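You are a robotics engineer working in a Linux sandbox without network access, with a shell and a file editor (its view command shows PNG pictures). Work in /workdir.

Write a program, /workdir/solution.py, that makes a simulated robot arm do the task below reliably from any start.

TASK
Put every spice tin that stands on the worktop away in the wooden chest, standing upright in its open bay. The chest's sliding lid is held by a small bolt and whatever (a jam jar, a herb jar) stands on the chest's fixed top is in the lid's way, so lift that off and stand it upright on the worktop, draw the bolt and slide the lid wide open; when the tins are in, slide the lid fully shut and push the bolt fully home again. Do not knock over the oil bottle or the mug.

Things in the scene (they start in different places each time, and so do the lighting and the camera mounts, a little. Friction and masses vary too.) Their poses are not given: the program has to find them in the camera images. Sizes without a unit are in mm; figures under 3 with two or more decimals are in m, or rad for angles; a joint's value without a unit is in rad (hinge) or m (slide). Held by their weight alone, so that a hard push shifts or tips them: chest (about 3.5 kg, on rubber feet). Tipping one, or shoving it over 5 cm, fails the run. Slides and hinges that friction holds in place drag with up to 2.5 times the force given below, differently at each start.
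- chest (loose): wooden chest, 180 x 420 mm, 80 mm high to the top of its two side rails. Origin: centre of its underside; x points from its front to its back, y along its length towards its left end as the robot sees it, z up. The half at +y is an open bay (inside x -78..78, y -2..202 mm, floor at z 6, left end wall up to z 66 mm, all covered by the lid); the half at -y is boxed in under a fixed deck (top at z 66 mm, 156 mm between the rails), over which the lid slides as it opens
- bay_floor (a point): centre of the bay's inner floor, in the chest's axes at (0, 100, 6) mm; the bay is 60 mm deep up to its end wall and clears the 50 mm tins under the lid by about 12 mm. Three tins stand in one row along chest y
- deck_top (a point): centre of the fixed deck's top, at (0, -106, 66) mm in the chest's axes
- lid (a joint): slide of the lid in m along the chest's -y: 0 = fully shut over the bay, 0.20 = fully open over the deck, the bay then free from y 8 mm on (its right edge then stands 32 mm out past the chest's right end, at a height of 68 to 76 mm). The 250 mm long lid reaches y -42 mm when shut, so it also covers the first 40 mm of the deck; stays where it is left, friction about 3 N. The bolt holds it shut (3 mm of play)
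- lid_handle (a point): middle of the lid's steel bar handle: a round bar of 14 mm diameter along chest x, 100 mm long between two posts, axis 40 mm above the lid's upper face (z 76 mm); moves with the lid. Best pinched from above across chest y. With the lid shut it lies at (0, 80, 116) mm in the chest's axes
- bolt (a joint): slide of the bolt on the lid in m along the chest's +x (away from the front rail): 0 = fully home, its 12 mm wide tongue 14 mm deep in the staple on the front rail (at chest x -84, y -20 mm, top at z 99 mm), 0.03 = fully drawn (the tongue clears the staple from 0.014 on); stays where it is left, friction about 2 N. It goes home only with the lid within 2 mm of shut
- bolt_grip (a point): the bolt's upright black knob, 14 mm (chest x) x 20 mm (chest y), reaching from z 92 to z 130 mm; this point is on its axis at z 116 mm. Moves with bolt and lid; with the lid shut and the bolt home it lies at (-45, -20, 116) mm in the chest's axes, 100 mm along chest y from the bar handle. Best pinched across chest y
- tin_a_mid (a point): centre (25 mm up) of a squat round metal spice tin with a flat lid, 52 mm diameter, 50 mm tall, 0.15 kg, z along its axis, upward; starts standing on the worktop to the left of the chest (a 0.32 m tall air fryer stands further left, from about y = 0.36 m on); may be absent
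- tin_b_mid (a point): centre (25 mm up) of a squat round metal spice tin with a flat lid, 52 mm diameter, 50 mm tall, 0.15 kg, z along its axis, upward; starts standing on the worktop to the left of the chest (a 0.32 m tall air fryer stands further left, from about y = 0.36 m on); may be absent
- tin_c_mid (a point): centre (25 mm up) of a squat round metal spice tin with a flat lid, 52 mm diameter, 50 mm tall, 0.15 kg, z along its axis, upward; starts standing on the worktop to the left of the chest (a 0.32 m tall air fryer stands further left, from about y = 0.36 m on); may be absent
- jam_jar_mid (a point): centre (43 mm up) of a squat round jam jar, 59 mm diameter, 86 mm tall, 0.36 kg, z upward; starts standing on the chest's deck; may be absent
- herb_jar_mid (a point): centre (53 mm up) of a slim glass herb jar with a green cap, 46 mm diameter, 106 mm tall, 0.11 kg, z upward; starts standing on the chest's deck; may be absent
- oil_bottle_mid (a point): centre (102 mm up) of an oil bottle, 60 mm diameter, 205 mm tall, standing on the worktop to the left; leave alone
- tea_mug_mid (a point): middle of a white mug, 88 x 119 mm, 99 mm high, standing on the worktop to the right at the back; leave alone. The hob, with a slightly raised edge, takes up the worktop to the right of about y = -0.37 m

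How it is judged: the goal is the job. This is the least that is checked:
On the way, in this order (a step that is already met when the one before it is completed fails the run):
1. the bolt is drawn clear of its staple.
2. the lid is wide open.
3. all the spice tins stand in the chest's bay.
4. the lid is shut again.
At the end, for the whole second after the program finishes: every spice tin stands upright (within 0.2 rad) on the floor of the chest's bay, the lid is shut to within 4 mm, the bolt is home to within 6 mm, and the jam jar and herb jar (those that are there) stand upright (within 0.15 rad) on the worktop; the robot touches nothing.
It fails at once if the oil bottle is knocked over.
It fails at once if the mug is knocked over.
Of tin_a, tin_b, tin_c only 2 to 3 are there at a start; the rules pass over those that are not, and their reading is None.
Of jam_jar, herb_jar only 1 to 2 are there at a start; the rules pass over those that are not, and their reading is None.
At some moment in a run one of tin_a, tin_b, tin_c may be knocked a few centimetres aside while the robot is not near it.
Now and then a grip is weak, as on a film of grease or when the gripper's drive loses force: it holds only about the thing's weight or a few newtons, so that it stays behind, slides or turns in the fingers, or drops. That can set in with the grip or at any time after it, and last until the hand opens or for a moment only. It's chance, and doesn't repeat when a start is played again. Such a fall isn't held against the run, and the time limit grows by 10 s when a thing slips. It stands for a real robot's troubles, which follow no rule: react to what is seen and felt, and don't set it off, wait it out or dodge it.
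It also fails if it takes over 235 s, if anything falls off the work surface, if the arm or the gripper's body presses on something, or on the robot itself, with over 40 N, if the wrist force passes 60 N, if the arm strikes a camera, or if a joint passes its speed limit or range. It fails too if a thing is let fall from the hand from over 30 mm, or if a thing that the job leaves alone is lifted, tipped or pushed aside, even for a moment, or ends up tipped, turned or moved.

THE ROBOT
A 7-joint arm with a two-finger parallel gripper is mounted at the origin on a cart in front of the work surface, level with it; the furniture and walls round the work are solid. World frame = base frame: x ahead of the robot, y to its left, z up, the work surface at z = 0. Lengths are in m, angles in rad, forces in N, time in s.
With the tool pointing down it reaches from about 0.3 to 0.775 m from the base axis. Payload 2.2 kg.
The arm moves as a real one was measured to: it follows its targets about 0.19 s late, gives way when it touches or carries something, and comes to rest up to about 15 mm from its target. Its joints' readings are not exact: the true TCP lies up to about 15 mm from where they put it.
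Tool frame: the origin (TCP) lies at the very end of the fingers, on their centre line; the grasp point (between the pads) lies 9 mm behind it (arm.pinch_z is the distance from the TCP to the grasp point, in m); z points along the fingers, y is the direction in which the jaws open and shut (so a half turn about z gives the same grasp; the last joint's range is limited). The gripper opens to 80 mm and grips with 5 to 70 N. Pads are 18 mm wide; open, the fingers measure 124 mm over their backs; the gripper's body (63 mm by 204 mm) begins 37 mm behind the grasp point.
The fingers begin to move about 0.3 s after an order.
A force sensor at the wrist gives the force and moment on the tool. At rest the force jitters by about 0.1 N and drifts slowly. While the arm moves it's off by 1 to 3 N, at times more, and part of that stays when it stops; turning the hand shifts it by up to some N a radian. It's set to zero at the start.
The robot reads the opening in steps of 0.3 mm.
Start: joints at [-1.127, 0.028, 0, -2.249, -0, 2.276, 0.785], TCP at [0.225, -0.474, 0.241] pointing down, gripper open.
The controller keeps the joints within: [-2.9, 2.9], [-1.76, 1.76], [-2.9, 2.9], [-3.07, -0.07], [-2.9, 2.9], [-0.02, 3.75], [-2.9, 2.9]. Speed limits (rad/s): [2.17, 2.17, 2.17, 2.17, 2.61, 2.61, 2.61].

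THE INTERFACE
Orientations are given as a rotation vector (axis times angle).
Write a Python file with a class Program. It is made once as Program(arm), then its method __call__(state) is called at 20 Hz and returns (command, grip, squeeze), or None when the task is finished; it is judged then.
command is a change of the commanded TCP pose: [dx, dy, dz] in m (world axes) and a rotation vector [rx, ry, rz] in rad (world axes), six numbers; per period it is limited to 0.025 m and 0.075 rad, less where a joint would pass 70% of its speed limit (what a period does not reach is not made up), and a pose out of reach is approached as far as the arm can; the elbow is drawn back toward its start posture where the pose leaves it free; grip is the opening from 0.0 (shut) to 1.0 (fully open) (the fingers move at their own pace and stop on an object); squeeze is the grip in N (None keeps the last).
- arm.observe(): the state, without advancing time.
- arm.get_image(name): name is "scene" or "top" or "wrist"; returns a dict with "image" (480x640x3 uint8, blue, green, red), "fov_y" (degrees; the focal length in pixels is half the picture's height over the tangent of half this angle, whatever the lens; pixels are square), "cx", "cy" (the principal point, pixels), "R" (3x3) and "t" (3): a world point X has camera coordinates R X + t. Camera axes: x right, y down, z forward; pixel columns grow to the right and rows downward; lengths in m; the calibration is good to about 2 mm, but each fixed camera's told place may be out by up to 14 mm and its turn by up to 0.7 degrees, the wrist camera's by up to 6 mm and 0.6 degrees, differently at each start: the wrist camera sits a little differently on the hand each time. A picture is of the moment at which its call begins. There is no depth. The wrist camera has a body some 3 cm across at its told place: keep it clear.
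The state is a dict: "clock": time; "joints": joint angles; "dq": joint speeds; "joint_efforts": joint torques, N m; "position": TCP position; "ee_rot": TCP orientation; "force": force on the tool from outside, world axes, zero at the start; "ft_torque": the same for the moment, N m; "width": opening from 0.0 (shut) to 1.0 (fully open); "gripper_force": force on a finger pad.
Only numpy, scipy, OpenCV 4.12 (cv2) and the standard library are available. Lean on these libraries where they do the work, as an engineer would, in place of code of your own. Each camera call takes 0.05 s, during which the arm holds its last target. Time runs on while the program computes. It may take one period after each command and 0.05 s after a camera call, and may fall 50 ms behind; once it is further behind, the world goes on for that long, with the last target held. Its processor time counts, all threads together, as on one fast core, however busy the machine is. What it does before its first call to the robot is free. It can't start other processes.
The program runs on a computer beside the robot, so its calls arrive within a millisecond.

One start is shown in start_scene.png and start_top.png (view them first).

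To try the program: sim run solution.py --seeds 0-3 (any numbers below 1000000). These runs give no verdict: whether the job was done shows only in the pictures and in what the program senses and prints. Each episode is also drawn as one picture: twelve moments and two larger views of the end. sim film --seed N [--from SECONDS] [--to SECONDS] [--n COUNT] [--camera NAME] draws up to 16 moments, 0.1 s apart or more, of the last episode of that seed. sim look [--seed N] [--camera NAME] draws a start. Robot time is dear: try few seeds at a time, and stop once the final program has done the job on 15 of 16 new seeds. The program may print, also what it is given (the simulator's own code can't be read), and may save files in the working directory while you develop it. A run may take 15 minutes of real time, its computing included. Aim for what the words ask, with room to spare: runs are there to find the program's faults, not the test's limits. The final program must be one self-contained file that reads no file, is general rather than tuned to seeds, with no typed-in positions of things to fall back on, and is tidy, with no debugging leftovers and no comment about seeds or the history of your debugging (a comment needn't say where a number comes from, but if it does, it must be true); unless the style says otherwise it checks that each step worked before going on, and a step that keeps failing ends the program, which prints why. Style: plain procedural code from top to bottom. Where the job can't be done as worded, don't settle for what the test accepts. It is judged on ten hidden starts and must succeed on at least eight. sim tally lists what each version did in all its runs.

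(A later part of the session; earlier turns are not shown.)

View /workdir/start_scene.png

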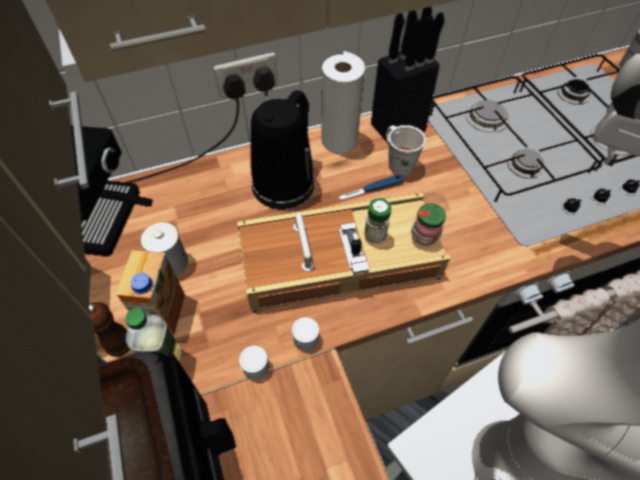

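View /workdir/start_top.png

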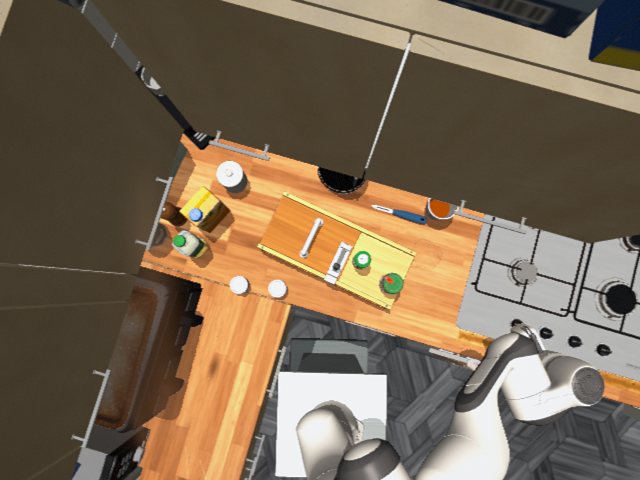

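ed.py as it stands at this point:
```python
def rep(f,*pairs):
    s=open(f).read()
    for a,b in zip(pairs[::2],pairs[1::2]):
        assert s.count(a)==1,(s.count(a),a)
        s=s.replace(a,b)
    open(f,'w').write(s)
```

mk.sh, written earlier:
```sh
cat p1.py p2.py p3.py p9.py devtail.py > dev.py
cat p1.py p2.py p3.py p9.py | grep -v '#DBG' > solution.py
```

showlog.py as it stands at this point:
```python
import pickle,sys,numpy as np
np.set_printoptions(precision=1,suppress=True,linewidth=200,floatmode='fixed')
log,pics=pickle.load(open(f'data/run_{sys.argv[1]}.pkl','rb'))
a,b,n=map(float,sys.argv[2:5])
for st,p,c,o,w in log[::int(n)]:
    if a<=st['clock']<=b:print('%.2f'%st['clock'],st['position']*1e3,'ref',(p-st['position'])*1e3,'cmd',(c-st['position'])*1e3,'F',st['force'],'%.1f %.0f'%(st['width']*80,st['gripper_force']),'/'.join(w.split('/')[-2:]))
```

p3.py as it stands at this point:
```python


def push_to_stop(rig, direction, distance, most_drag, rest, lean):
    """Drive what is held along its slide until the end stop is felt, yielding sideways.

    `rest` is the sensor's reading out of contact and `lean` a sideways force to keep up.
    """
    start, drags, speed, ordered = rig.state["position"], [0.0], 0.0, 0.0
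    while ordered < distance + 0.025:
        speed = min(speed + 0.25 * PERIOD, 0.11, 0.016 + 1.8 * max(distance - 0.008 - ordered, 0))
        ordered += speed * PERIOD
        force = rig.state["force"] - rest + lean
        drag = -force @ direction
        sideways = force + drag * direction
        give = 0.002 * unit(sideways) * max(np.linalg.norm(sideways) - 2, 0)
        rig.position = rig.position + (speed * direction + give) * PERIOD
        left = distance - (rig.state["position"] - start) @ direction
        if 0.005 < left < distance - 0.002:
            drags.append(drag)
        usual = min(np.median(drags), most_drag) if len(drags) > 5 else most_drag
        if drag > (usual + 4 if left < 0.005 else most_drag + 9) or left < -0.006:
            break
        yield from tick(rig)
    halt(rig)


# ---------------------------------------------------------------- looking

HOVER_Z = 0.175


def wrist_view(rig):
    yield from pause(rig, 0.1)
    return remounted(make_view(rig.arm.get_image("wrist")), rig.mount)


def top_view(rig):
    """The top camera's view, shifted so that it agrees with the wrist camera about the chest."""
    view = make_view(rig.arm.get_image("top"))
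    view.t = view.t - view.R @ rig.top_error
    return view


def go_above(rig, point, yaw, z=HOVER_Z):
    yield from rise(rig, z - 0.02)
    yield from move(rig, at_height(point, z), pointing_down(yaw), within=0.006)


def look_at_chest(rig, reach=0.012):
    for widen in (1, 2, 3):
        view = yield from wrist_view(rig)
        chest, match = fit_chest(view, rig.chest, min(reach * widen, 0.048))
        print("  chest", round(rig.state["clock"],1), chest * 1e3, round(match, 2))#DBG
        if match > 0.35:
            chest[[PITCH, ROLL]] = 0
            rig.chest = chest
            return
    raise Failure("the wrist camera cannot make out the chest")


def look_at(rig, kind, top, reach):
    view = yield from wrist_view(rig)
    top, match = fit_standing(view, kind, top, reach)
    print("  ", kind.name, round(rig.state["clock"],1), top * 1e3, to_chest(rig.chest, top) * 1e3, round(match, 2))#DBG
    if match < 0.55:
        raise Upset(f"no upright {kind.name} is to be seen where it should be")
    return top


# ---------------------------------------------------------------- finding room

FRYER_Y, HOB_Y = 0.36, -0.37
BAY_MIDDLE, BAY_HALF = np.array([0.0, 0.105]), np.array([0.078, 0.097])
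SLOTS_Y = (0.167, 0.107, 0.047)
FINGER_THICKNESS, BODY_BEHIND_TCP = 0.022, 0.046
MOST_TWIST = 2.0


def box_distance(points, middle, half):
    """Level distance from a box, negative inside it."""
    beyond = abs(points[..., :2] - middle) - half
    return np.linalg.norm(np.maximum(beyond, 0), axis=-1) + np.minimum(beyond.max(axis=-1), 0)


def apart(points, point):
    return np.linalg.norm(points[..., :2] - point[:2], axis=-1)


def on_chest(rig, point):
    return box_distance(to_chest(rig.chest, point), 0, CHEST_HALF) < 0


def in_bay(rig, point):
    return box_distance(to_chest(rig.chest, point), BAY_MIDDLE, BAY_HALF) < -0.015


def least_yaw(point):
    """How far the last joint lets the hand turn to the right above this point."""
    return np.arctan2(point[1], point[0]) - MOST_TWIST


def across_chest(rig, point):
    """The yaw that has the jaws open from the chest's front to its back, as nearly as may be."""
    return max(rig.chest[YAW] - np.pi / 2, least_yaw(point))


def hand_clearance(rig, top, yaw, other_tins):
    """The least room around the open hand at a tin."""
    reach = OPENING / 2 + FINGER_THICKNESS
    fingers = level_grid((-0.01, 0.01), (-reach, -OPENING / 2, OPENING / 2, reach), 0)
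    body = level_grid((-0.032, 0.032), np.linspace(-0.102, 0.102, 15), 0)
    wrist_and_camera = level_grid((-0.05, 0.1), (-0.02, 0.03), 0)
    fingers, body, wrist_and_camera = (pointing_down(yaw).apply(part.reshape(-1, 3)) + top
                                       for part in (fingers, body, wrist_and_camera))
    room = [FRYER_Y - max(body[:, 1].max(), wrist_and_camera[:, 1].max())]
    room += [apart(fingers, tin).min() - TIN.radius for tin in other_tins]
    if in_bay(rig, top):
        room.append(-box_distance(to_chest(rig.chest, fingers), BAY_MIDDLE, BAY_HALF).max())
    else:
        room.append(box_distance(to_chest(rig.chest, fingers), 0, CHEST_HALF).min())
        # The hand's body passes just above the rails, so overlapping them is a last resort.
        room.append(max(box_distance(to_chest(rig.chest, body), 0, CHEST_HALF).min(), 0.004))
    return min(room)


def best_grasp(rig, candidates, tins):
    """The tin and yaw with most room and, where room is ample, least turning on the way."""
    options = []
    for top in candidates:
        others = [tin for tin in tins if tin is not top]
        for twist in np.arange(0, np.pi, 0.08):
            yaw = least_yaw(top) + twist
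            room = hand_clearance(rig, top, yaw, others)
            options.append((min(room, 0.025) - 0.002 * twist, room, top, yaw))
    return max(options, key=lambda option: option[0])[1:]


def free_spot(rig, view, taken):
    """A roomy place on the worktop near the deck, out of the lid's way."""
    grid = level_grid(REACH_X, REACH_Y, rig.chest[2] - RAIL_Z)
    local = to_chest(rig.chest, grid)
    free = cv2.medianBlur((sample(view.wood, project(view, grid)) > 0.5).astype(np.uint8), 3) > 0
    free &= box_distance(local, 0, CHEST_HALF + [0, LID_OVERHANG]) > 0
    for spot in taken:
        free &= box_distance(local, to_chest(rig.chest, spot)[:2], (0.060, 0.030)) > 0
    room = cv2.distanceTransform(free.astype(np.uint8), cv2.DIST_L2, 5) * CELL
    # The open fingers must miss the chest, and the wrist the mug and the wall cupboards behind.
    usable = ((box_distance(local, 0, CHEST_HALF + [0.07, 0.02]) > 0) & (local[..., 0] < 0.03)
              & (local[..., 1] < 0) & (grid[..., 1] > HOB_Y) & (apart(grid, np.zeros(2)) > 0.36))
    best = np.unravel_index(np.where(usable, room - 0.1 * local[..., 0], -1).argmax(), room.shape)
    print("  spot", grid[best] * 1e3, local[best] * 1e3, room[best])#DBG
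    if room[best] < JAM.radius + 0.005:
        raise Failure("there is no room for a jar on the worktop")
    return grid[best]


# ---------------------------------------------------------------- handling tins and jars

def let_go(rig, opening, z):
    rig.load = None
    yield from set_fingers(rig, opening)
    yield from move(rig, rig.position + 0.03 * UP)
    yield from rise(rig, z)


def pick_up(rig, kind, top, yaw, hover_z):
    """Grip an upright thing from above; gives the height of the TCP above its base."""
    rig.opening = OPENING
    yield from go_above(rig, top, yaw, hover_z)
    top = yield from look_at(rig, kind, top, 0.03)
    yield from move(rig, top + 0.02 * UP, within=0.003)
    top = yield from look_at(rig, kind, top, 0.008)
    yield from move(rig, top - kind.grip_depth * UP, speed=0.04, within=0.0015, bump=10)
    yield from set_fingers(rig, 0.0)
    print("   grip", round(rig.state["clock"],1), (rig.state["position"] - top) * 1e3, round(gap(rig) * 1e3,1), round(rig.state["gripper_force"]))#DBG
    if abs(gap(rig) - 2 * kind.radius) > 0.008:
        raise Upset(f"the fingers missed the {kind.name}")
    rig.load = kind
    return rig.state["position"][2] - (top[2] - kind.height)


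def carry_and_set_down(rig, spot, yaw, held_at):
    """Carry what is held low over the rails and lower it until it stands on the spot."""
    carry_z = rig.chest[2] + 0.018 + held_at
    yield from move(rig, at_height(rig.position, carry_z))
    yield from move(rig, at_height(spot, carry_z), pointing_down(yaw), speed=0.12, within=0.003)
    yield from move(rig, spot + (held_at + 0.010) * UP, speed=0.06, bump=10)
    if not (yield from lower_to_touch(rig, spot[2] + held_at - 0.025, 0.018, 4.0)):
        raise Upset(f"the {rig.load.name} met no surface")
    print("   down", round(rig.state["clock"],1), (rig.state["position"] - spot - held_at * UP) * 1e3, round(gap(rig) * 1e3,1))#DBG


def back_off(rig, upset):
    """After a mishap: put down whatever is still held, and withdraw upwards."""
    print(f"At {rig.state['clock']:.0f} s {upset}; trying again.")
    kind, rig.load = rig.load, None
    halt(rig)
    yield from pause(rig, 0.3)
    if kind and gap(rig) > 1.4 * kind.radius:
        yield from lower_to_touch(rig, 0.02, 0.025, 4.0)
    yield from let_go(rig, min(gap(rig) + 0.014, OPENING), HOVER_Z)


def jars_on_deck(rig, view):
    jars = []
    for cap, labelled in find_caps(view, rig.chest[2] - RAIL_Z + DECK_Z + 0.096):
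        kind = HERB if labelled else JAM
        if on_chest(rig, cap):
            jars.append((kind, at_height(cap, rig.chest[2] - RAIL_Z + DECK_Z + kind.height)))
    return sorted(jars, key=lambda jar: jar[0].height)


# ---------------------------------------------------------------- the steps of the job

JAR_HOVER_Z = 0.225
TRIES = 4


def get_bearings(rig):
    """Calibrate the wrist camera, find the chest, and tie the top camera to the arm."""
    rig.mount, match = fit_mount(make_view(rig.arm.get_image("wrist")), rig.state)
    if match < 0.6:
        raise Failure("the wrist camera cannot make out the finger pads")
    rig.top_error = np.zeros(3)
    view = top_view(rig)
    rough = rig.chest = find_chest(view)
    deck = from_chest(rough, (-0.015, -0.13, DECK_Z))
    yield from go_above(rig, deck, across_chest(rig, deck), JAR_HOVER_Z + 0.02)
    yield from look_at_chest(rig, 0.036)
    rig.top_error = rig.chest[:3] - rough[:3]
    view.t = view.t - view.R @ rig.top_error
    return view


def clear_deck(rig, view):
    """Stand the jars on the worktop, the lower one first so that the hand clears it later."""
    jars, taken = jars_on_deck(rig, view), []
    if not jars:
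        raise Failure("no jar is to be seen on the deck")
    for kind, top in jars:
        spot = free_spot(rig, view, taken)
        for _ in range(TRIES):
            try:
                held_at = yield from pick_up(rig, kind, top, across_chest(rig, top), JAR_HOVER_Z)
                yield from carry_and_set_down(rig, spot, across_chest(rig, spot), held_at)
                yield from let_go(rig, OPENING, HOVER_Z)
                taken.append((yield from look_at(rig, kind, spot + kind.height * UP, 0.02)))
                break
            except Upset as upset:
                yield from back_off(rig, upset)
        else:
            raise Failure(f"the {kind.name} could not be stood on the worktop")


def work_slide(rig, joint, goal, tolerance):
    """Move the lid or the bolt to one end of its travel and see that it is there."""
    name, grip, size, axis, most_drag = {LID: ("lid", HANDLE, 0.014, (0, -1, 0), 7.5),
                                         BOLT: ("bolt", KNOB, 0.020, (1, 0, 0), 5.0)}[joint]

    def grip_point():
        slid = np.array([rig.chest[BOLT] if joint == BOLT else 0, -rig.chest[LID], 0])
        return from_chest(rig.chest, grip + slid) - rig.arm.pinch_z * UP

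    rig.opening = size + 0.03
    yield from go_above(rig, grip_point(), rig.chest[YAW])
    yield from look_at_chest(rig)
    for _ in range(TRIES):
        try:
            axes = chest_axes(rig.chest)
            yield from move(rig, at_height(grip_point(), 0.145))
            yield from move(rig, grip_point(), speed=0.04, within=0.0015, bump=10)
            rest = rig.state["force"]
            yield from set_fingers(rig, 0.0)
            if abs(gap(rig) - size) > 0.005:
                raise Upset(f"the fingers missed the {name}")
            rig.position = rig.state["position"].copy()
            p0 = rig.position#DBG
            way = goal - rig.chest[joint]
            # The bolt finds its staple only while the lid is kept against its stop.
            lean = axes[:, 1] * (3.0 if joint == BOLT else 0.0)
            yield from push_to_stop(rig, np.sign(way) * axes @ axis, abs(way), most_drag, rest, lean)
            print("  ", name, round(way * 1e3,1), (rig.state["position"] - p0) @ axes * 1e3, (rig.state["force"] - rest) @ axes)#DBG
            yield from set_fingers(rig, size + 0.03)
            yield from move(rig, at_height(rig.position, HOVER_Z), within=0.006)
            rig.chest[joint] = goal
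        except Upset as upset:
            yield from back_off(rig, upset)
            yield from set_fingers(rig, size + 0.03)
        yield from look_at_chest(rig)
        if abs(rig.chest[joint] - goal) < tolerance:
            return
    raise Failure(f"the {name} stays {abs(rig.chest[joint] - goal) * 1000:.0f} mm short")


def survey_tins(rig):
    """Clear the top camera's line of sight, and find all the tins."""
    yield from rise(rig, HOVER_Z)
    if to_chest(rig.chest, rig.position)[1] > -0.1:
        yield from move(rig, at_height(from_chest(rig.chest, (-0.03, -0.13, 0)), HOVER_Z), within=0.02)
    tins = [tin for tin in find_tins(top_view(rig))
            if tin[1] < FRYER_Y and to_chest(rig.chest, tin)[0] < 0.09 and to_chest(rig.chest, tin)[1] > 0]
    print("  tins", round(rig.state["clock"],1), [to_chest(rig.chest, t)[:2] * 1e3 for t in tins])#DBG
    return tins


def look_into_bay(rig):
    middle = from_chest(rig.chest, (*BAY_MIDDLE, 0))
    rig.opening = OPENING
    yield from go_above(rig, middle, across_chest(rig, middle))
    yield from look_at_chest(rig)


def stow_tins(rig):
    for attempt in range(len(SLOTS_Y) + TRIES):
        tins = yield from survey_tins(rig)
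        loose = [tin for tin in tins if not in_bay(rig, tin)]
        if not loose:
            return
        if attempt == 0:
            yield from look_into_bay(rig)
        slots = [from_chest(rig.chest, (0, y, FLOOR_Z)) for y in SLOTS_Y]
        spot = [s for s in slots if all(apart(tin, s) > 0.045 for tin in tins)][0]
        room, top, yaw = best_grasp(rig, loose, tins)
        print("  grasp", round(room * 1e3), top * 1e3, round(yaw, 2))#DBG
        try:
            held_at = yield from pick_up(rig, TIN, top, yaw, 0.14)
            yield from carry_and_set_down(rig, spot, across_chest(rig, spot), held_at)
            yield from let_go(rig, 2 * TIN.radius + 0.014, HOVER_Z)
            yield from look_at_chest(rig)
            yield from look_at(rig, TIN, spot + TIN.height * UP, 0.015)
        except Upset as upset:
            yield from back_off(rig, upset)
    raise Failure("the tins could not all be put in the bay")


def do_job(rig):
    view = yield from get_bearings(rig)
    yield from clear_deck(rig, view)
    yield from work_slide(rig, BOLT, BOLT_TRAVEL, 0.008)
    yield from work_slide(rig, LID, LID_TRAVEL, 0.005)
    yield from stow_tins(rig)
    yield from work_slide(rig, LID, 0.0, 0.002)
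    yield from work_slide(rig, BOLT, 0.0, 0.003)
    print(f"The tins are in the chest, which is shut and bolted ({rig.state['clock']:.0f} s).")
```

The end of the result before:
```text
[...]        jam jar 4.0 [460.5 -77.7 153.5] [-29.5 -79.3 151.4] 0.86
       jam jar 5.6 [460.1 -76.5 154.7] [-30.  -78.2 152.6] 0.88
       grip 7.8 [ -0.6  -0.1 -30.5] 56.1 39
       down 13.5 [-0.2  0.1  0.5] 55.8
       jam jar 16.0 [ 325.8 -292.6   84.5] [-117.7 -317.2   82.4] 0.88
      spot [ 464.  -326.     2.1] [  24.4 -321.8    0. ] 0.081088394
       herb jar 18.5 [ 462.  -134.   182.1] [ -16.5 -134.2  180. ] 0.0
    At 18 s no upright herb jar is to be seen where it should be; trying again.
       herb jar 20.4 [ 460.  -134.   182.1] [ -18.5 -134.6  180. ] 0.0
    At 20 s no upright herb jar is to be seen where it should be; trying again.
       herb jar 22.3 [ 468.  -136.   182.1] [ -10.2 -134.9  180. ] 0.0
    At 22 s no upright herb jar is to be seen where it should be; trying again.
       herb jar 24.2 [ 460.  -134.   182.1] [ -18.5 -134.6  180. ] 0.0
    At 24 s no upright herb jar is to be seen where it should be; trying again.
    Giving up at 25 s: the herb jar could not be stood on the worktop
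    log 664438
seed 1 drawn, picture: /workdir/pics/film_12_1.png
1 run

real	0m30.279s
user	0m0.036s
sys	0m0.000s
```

```bash
cd /workdir; cat > showpics.py <<'E'
import pickle,sys,numpy as np,cv2
log,pics=pickle.load(open(f'data/run_{sys.argv[1]}.pkl','rb'))
a,b=map(float,sys.argv[2:4]);ims=[]
for n,st,c in pics:
    if a<=st['clock']<=b:
        im=c['image'].copy();cv2.putText(im,'%.1f'%st['clock'],(5,25),0,.8,(255,255,0),2);ims.append(im)
w=3 if len(ims)<=9 else 4
if w==4:ims=[cv2.resize(i,(480,360),interpolation=cv2.INTER_AREA) for i in ims]
ims+=[ims[0]*0]*(-len(ims)%w)
cv2.imwrite('a.png',np.vstack([np.hstack(ims[i:i+w]) for i in range(0,len(ims),w)]))
E
python3 showpics.py 664438 2 21
```

View /workdir/a.png

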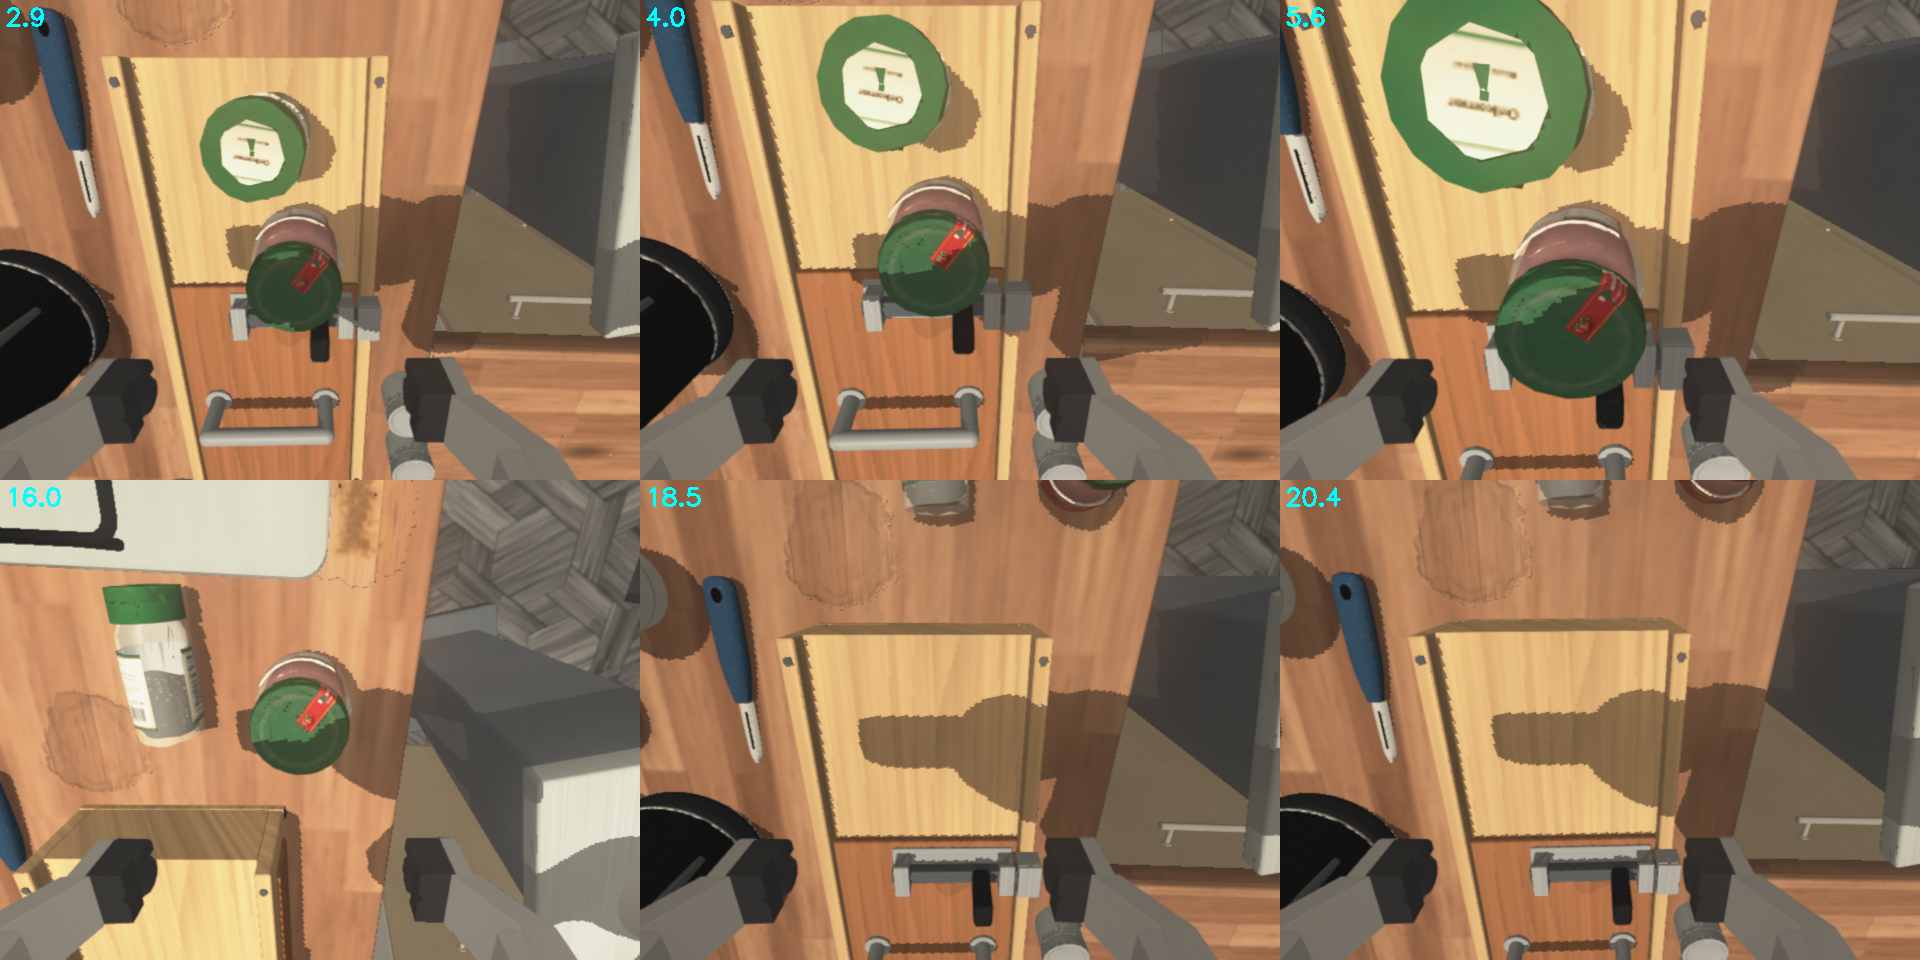

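```bash
cd /workdir; python3 - <<'E'
from ed import rep
rep('p3.py','''    for spot in taken:
        free &= box_distance(local, to_chest(rig.chest, spot)[:2], (0.060, 0.030)) > 0
''','''    # The hand's body must miss the mug at the back, and a jar already put down.
    farthest = min([0.03] + [to_chest(rig.chest, spot)[0] - 0.135 for spot in taken])
''','''    # The open fingers must miss the chest, and the wrist the mug and the wall cupboards behind.
''','','(local[..., 0] < 0.03)','(local[..., 0] < farthest)','room - 0.1 * local[..., 0]','room + 0.5 * local[..., 0]',
'key=lambda jar: jar[0].height','key=lambda jar: to_chest(rig.chest, jar[1])[1]',
'the lower one first so that the hand clears it later','the outer one first so that the way is clear')
E
sh mk.sh; time sim run dev.py --seeds 1
```

```text
seed 1: ran (124.57 s, 0.33 s of it while the program computed)
  peaks (forces smoothed over 0.04 s; joint_speed as a share of its limit): {'wrist_N': 12.27, 'joint_speed': 0.64}
  printed:
      chest 2.9 [ 505.4   -6.    82.1 -204.5   -6.   -15.7   -0.9   -0.4] 0.67
      spot [ 468.  -326.     2.1] [  28.3 -320.9    0. ] 0.080300786
       herb jar 4.2 [ 454.5 -163.2  174.4] [ -17.9 -164.3  172.3] 1.0
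       herb jar 6.0 [ 454.5 -162.7  175.3] [ -18.  -163.8  173.2] 0.98
       grip 8.9 [ -0.8  -0.  -29.5] 43.7 40
       down 13.3 [ 0.6 -0.2  1.4] 43.7
       herb jar 15.8 [ 468.7 -326.4  107.8] [  29.1 -321.1  105.7] 1.0
      spot [ 336.  -296.     2.1] [-107.  -318.4    0. ] 0.07869458
       jam jar 18.5 [460.5 -77.8 153.7] [-29.4 -79.5 151.6] 0.84
       jam jar 19.9 [460.2 -76.4 154.7] [-30.  -78.1 152.6] 0.92
       grip 22.1 [  1.   -0.1 -31. ] 56.3 39
       down 27.7 [ 0.4 -0.   0.1] 56.3
       jam jar 30.2 [ 336.4 -297.    84.4] [-106.4 -319.3   82.3] 0.88
      chest 32.7 [ 507.9   -3.7   84.7 -203.1    1.7   -6.5    0.    -1.1] 0.76
       bolt 31.1 [30.5  0.2  0.3] [-6.9 -3.9  3.5]
      chest 39.9 [ 506.    -4.3   84.2 -201.2  -18.2  -14.3    0.1   30.9] 0.73
      chest 41.3 [ 509.8   -4.5   85.2 -195.8   -2.5  -19.2    0.3   28.7] 0.53
       lid 199.7 [  -4.7 -200.2   -0.2] [-2.9  9.1 -0.8]
      chest 50.5 [ 504.6   -4.7   81.6 -199.3    3.9  -22.2  200.8   28.9] 0.56
      tins 50.5 [array([-152.1,  235.3]), array([-142.6,  147.4]), array([-111.5,  316.9])]
      chest 53.1 [ 511.2   -3.3   84.4 -201.2  -15.5  -10.1  200.8   15. ] 0.58
      grasp 18 [402. 256.  50.] -1.27
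       tin 55.1 [407.  265.4  51.2] [-155.8  242.5   46.9] 0.98
       tin 56.4 [405.4 267.1  51.4] [-157.7  243.8   47.1] 0.92
       grip 59.6 [  0.9   1.1 -17.1] 51.0 40
       down 64.8 [ 0.3  0.5 -1.6] 51.0
      chest 67.3 [ 512.    -4.6   83.9 -200.4  -19.1    0.8   29.9    8. ] 0.4
       tin 67.5 [547.8 156.4  57.6] [  3.  165.   53.7] 1.0
      tins 69.7 [array([ -4.2, 161. ]), array([-149.7,  143.7]), array([-119.2,  315.2])]
      grasp 25 [394. 166.  50.] -0.24
       tin 72.1 [396.1 173.4  51.4] [-149.1  151.4   47.6] 1.0
       tin 73.5 [395.  175.1  51.5] [-150.5  152.8   47.7] 0.97
       grip 76.7 [  1.7   0.5 -17.2] 51.0 40
       down 82.3 [-0.1  0.3 -0.6] 51.0
      chest 84.8 [ 508.3  -14.6   84.2 -200.4  -26.8  -10.2  189.4   20. ] 0.59
       tin 85.0 [536.3  98.8  57.6] [  4.8 116.6  53.4] 0.83
      tins 87.0 [array([-117.5,  325.7]), array([ -0.4, 110.7]), array([ -1. , 173.9])]
      grasp -21 [458. 328.  50.] -1.38
       tin 89.8 [465.7 339.2  51.5] [-112.2  338.2   47.3] 1.0
       tin 91.1 [464.2 340.2  52. ] [-113.9  338.8   47.8] 0.88
       grip 93.2 [  0.8   0.6 -16.9] 51.0 40
    At 98 s the hand bumped into something; trying again.
      tins 102.6 [array([ -0.4, 110.7]), array([ -1. , 173.9]), array([-4.1, 48.7])]
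      chest 105.1 [ 504.6   -4.9   81.4 -199.9    3.1  -23.6  200.9   29. ] 0.59
       lid -200.9 [  3.8 201.3   0.1] [ 1.  -8.5  3.9]
      chest 114.3 [ 509.9   -5.1   85.3 -197.2   -3.9  -18.7   -0.    28.7] 0.55
      chest 115.8 [ 505.9   -4.3   84.3 -201.2  -21.   -15.6    0.1   31.2] 0.73
       bolt -31.2 [-30.4   1.1  -0.4] [ 7.4 -1.7 -0.9]
      chest 123.1 [ 505.9   -3.3   84.4 -199.7  -27.   -15.8    1.1    0.9] 0.74
    The tins are in the chest, which is shut and bolted (123 s).
    log 664438
seed 1 drawn, picture: /workdir/pics/film_13_1.png
1 run

real	1m34.129s
user	0m0.029s
sys	0m0.000s
```

```bash
cd /workdir; python3 showpics.py 664438 50 124; python3 showlog.py 664438 96 100 2;python3 showlog.py 664438 44 49 3
```

View /workdir/a.png

View /workdir/pics/film_13_1.png

```text
96.08 [498.5 139.3 134.1] ref [  7.5 -40.1   1.1] cmd [  2.5 -42.1   6.7] F [-0.2  0.2 -0.6] 51.0 40 carry_and_set_down/move
96.18 [501.6 118.8 134.4] ref [  7.2 -36.2   0.8] cmd [  2.4 -38.1   6.3] F [-0.4 -0.4 -1.1] 51.0 40 carry_and_set_down/move
96.28 [504.4  99.9 134.6] ref [  6.9 -31.7   0.6] cmd [  2.3 -33.4   6.0] F [-0.5 -0.4 -1.2] 51.0 40 carry_and_set_down/move
96.38 [507.0  83.0 134.7] ref [  6.4 -26.7   0.5] cmd [  1.9 -28.3   5.9] F [-1.2 -0.1 -0.9] 51.0 40 carry_and_set_down/move
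96.48 [509.2  68.2 134.8] ref [  5.8 -21.4   0.4] cmd [  1.5 -22.8   5.8] F [-0.6 -0.7 -1.3] 51.0 40 carry_and_set_down/move
96.58 [510.9  55.8 135.0] ref [  5.4 -15.9   0.3] cmd [  1.4 -17.2   5.7] F [-0.7 -0.8 -1.3] 51.0 40 carry_and_set_down/move
96.68 [512.0  45.9 135.0] ref [  5.0 -10.7   0.2] cmd [  1.5 -11.7   5.6] F [-0.3 -1.1 -1.3] 51.0 40 carry_and_set_down/move
96.78 [512.9  38.6 135.1] ref [ 4.6 -5.9  0.1] cmd [ 1.8 -6.6  5.5] F [-0.3 -0.9 -1.0] 51.0 40 carry_and_set_down/move
96.88 [513.6  33.4 135.3] ref [ 4.1 -1.8 -0.0] cmd [ 2.0 -1.9  5.3] F [-0.9 -0.7 -1.1] 51.0 40 carry_and_set_down/move
96.98 [514.3  30.2 135.5] ref [ 3.4  1.3 -0.2] cmd [2.0 2.0 5.0] F [-0.5 -0.4 -1.4] 51.0 40 carry_and_set_down/move
97.08 [515.0  28.9 135.7] ref [ 2.7  2.6 -0.4] cmd [1.8 4.0 4.6] F [-0.4 -0.4 -1.3] 51.0 40 carry_and_set_down/move
97.18 [515.6  29.4 135.8] ref [ 2.1  2.0 -0.6] cmd [1.6 3.8 4.2] F [-0.4 -0.3 -1.3] 51.0 40 carry_and_set_down/move
97.28 [516.0  30.7 135.9] ref [ 1.7  0.8 -0.9] cmd [1.5 2.4 3.7] F [-0.2 -0.6 -1.6] 51.0 40 carry_and_set_down/move
97.38 [516.3  31.6 136.0] ref [ 1.4 -0.1 -2.6] cmd [1.4 1.1 1.8] F [-0.4  0.1 -1.4] 51.0 40 carry_and_set_down/move
97.48 [516.5  31.9 136.0] ref [ 1.1 -0.4 -6.5] cmd [ 1.3  0.6 -2.4] F [-0.2 -0.3 -1.4] 51.0 40 carry_and_set_down/move
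97.58 [516.9  31.7 136.1] ref [  0.8  -0.2 -12.7] cmd [ 0.9  0.9 -9.6] F [-0.5 -0.1 -0.9] 51.0 40 carry_and_set_down/move
97.68 [517.2  31.3 135.1] ref [  0.5   0.1 -20.0] cmd [  0.6   1.3 -18.5] F [-0.6 -0.2 -0.5] 51.0 40 carry_and_set_down/move
97.78 [516.9  31.2 131.1] ref [  0.8   0.3 -26.0] cmd [  0.9   1.6 -25.7] F [-0.5 -0.2 -0.5] 51.0 40 carry_and_set_down/move
97.88 [516.3  31.3 123.4] ref [  1.4   0.2 -29.2] cmd [  1.8   1.4 -29.6] F [ 0.3  0.1 -1.5] 51.0 40 carry_and_set_down/move
97.98 [515.7  31.6 112.9] ref [  2.0  -0.2 -29.5] cmd [  2.8   0.9 -30.0] F [-0.6  0.1 -0.9] 51.0 40 carry_and_set_down/move
98.08 [517.7  34.0 106.9] ref [-1.1 -1.6  1.6] cmd [-1.1 -1.6  1.6] F [-2.3  1.6 12.4] 51.0 40 back_off/pause
98.18 [518.6  35.2 106.6] ref [-2.0 -2.8  1.9] cmd [-2.0 -2.8  1.9] F [-0.7 -0.0  3.7] 51.0 40 back_off/pause
98.28 [518.9  34.0 107.2] ref [-2.3 -1.6  1.3] cmd [-2.3 -1.6  1.3] F [-0.2  0.5  1.5] 51.0 40 back_off/pause
98.38 [518.9  33.6 107.2] ref [-2.3 -1.2 -1.2] cmd [-3.8 -2.0 -0.3] F [-0.2  0.7  2.4] 51.0 40 back_off/lower_to_touch
98.48 [518.9  33.6 107.2] ref [-2.3 -1.2 -3.6] cmd [-4.3 -2.2 -2.5] F [-0.1  0.6  2.7] 51.0 40 back_off/lower_to_touch
98.58 [518.9  33.6 107.1] ref [-2.3 -1.2 -6.1] cmd [-4.7 -2.5 -6.1] F [0.1 0.8 3.0] 51.0 40 back_off/lower_to_touch
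98.68 [518.9  33.6 107.1] ref [-2.3 -1.2 -8.6] cmd [ -5.2  -2.7 -10.1] F [0.4 0.6 3.3] 51.0 40 back_off/lower_to_touch
98.78 [518.8  33.6 107.0] ref [ -2.3  -1.2 -11.0] cmd [ -5.6  -3.0 -14.6] F [0.5 0.6 3.8] 51.0 40 back_off/lower_to_touch
98.88 [518.7  33.7 106.8] ref [ -2.2  -1.4 -13.3] cmd [ -5.9  -3.5 -19.3] F [1.4 0.6 6.1] 51.0 40 back_off/lower_to_touch
98.98 [518.7  33.9 106.5] ref [-0.0 -0.1  0.1] cmd [-0.0 -0.1  0.1] F [1.3 1.0 8.6] 51.0 40 let_go/set_fingers
99.08 [519.1  34.1 107.0] ref [-0.4 -0.2 -0.3] cmd [-0.4 -0.2 -0.3] F [-0.6 -0.5  2.5] 51.0 40 let_go/set_fingers
99.18 [518.8  34.3 107.3] ref [-0.1 -0.5 -0.7] cmd [-0.1 -0.5 -0.7] F [-0.3 -0.4 -0.1] 51.0 40 let_go/set_fingers
99.28 [518.3  34.8 107.2] ref [ 0.3 -0.9 -0.5] cmd [ 0.3 -0.9 -0.5] F [-0.3 -0.2  0.1] 53.3 0 let_go/set_fingers
99.38 [518.1  35.0 107.0] ref [ 0.6 -1.1 -0.4] cmd [ 0.6 -1.1 -0.4] F [-0.5 -0.1 -0.0] 61.6 0 let_go/set_fingers
99.48 [518.0  34.9 107.0] ref [ 0.7 -1.1 -0.2] cmd [ 1.0 -1.7 -0.4] F [-0.5 -0.1  0.2] 64.6 0 let_go/move
99.58 [518.0  34.8 107.0] ref [ 0.7 -0.9  2.2] cmd [ 1.2 -1.7  2.0] F [-0.1 -0.2  0.0] 64.9 0 let_go/move
99.68 [518.0  34.3 107.0] ref [ 0.7 -0.5  8.5] cmd [ 1.3 -1.1  8.2] F [-0.4 -0.1 -0.2] 65.1 0 let_go/move
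99.78 [518.4  33.7 107.3] ref [ 0.3  0.1 16.6] cmd [ 0.8 -0.3 17.3] F [-0.6  0.0  0.1] 65.1 0 let_go/move
99.88 [519.4  33.6 108.8] ref [-0.7  0.3 22.7] cmd [-0.7 -0.1 25.6] F [-0.4 -0.7 -0.4] 65.1 0 let_go/move
99.98 [520.9  33.8 113.4] ref [-2.2  0.0 22.4] cmd [-2.9 -0.4 27.8] F [-0.3 -0.5 -0.4] 65.1 0 let_go/move
44.03 [528.1  74.0 111.9] ref [-2.8 -0.4  0.5] cmd [-6.9 -0.4  4.1] F [0.4 0.6 0.1] 44.0 0 work_slide/move
44.18 [527.2  73.8 111.7] ref [-1.9 -0.1  0.8] cmd [-6.4 -0.1  4.6] F [0.4 0.8 0.2] 44.0 0 work_slide/move
44.33 [526.4  73.6 111.9] ref [-1.1  0.0  0.6] cmd [-5.8  0.1  4.5] F [ 0.6  0.9 -0.2] 44.0 0 work_slide/set_fingers
44.48 [526.1  73.5 112.3] ref [-0.8  0.1  0.2] cmd [-5.4  0.1  4.1] F [0.5 0.6 0.0] 44.0 0 work_slide/set_fingers
44.63 [526.0  73.5 112.5] ref [-0.6  0.2 -0.0] cmd [-5.3  0.2  3.9] F [ 0.5  0.7 -0.2] 41.7 0 work_slide/set_fingers
44.78 [525.9  73.5 112.5] ref [-0.6  0.2 -0.0] cmd [-5.3  0.2  3.9] F [ 0.5  0.7 -0.1] 28.4 0 work_slide/set_fingers
44.93 [526.0  74.2 112.6] ref [-0.7 -0.6 -0.1] cmd [-5.3 -0.6  3.8] F [ 3.5  1.1 -2.9] 13.6 6 work_slide/set_fingers
45.08 [526.1  74.4 112.6] ref [-0.7 -0.7 -0.1] cmd [-5.4 -0.7  3.8] F [ 3.0  1.7 -2.9] 13.1 40 work_slide/set_fingers
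45.23 [526.1  74.3 112.6] ref [-0.4 -3.7 -0.3] cmd [-5.0 -4.2  3.2] F [ 2.9  1.9 -2.6] 13.1 40 work_slide/push_to_stop
45.38 [526.1  74.2 112.6] ref [ -2.0 -12.9  -0.7] cmd [ -6.5 -14.0   2.8] F [ 2.9  4.0 -2.9] 13.1 40 work_slide/push_to_stop
45.53 [525.9  73.2 112.5] ref [ -4.7 -26.4  -0.7] cmd [ -9.6 -30.6   2.7] F [0.8 5.6 0.6] 13.1 40 work_slide/push_to_stop
45.68 [524.2  65.3 112.5] ref [ -6.2 -34.7  -0.6] cmd [-11.6 -41.7   2.6] F [-0.0  6.4  1.4] 13.1 40 work_slide/push_to_stop
45.83 [520.4  48.1 112.5] ref [ -5.8 -33.6  -0.5] cmd [-11.0 -41.0   2.7] F [-1.3  6.5  1.7] 13.1 40 work_slide/push_to_stop
45.98 [515.8  27.7 112.4] ref [ -4.7 -29.4  -0.3] cmd [ -9.5 -35.8   2.9] F [-1.1  5.3  1.4] 13.1 40 work_slide/push_to_stop
46.13 [511.9  10.2 112.4] ref [ -4.3 -28.0  -0.1] cmd [ -8.8 -34.3   3.2] F [-1.0  6.4  1.2] 13.1 40 work_slide/push_to_stop
46.28 [508.4  -5.1 112.4] ref [ -4.3 -28.9   0.0] cmd [ -8.8 -35.9   3.4] F [-0.9  6.3  1.1] 13.1 40 work_slide/push_to_stop
46.43 [504.9 -20.9 112.4] ref [ -4.3 -29.2   0.2] cmd [ -8.8 -36.8   3.6] F [-1.8  6.7  0.9] 13.1 40 work_slide/push_to_stop
46.58 [501.1 -37.8 112.4] ref [ -4.2 -28.3   0.4] cmd [ -8.5 -36.1   3.9] F [-2.2  6.3  1.1] 13.1 40 work_slide/push_to_stop
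46.73 [497.3 -54.8 112.4] ref [ -3.3 -25.2   0.5] cmd [ -7.5 -33.1   4.1] F [-1.1  5.6  0.9] 13.1 40 work_slide/push_to_stop
46.88 [493.8 -70.5 112.4] ref [ -2.0 -19.8   0.6] cmd [ -6.0 -27.9   4.2] F [-1.3  5.9  0.7] 13.1 40 work_slide/push_to_stop
47.03 [490.9 -83.4 112.4] ref [ -1.1 -14.7   0.7] cmd [ -4.7 -22.8   4.5] F [-1.7  5.9  1.0] 13.1 40 work_slide/push_to_stop
47.18 [488.8 -92.7 112.4] ref [ -0.4 -11.2   0.8] cmd [ -3.6 -19.7   4.7] F [-1.4  5.3  0.5] 13.1 40 work_slide/push_to_stop
47.33 [487.3 -99.5 112.4] ref [-0.0 -8.9  0.9] cmd [ -2.9 -18.0   5.1] F [-1.6  5.5  0.9] 13.1 40 work_slide/push_to_stop
47.48 [ 486.1 -104.9  112.4] ref [ 0.2 -6.7  1.0] cmd [ -2.2 -16.3   5.4] F [-1.5  5.5  0.3] 13.1 40 work_slide/push_to_stop
47.63 [ 485.1 -109.5  112.4] ref [ 0.5 -4.7  1.0] cmd [ -1.5 -14.3   5.8] F [-1.7  5.4  0.3] 13.1 40 work_slide/push_to_stop
47.78 [ 484.3 -113.0  112.4] ref [ 0.5 -3.4  1.1] cmd [ -1.0 -12.9   6.2] F [-1.9  5.8  0.5] 13.1 40 work_slide/push_to_stop
47.93 [ 483.7 -115.7  112.4] ref [ 0.3 -3.0  1.1] cmd [ -0.7 -12.3   6.6] F [-1.4  5.5 -0.1] 13.1 40 work_slide/push_to_stop
48.08 [ 483.1 -118.1  112.4] ref [ 0.2 -2.9  1.1] cmd [ -0.6 -12.2   6.9] F [-1.3  5.6 -0.1] 13.1 40 work_slide/push_to_stop
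48.23 [ 482.6 -120.6  112.4] ref [ 0.0 -2.8  1.1] cmd [ -0.4 -11.9   7.3] F [-1.3  5.8 -0.3] 13.1 40 work_slide/push_to_stop
48.38 [ 482.5 -121.0  112.4] ref [-0.6 -4.7  1.0] cmd [ -1.1 -14.8   7.6] F [-1.2  7.4 -0.5] 13.1 40 work_slide/push_to_stop
48.53 [ 482.5 -121.0  112.4] ref [-1.3 -6.9  1.0] cmd [ -2.1 -19.0   7.9] F [-0.7  9.0 -0.7] 13.1 40 work_slide/push_to_stop
48.68 [ 482.5 -121.1  112.4] ref [0.0 0.0 0.0] cmd [0.0 0.0 0.0] F [-0.3 11.1 -1.1] 13.1 40 work_slide/set_fingers
48.83 [ 482.5 -120.6  112.3] ref [-0.1 -0.4  0.1] cmd [-0.1 -0.4  0.1] F [-2.6  2.4  4.1] 13.1 40 work_slide/set_fingers
48.98 [ 482.9 -120.6  112.3] ref [-0.4 -0.4  0.1] cmd [-0.4 -0.4  0.1] F [ 0.5  1.0 -0.1] 15.1 0 work_slide/set_fingers
```

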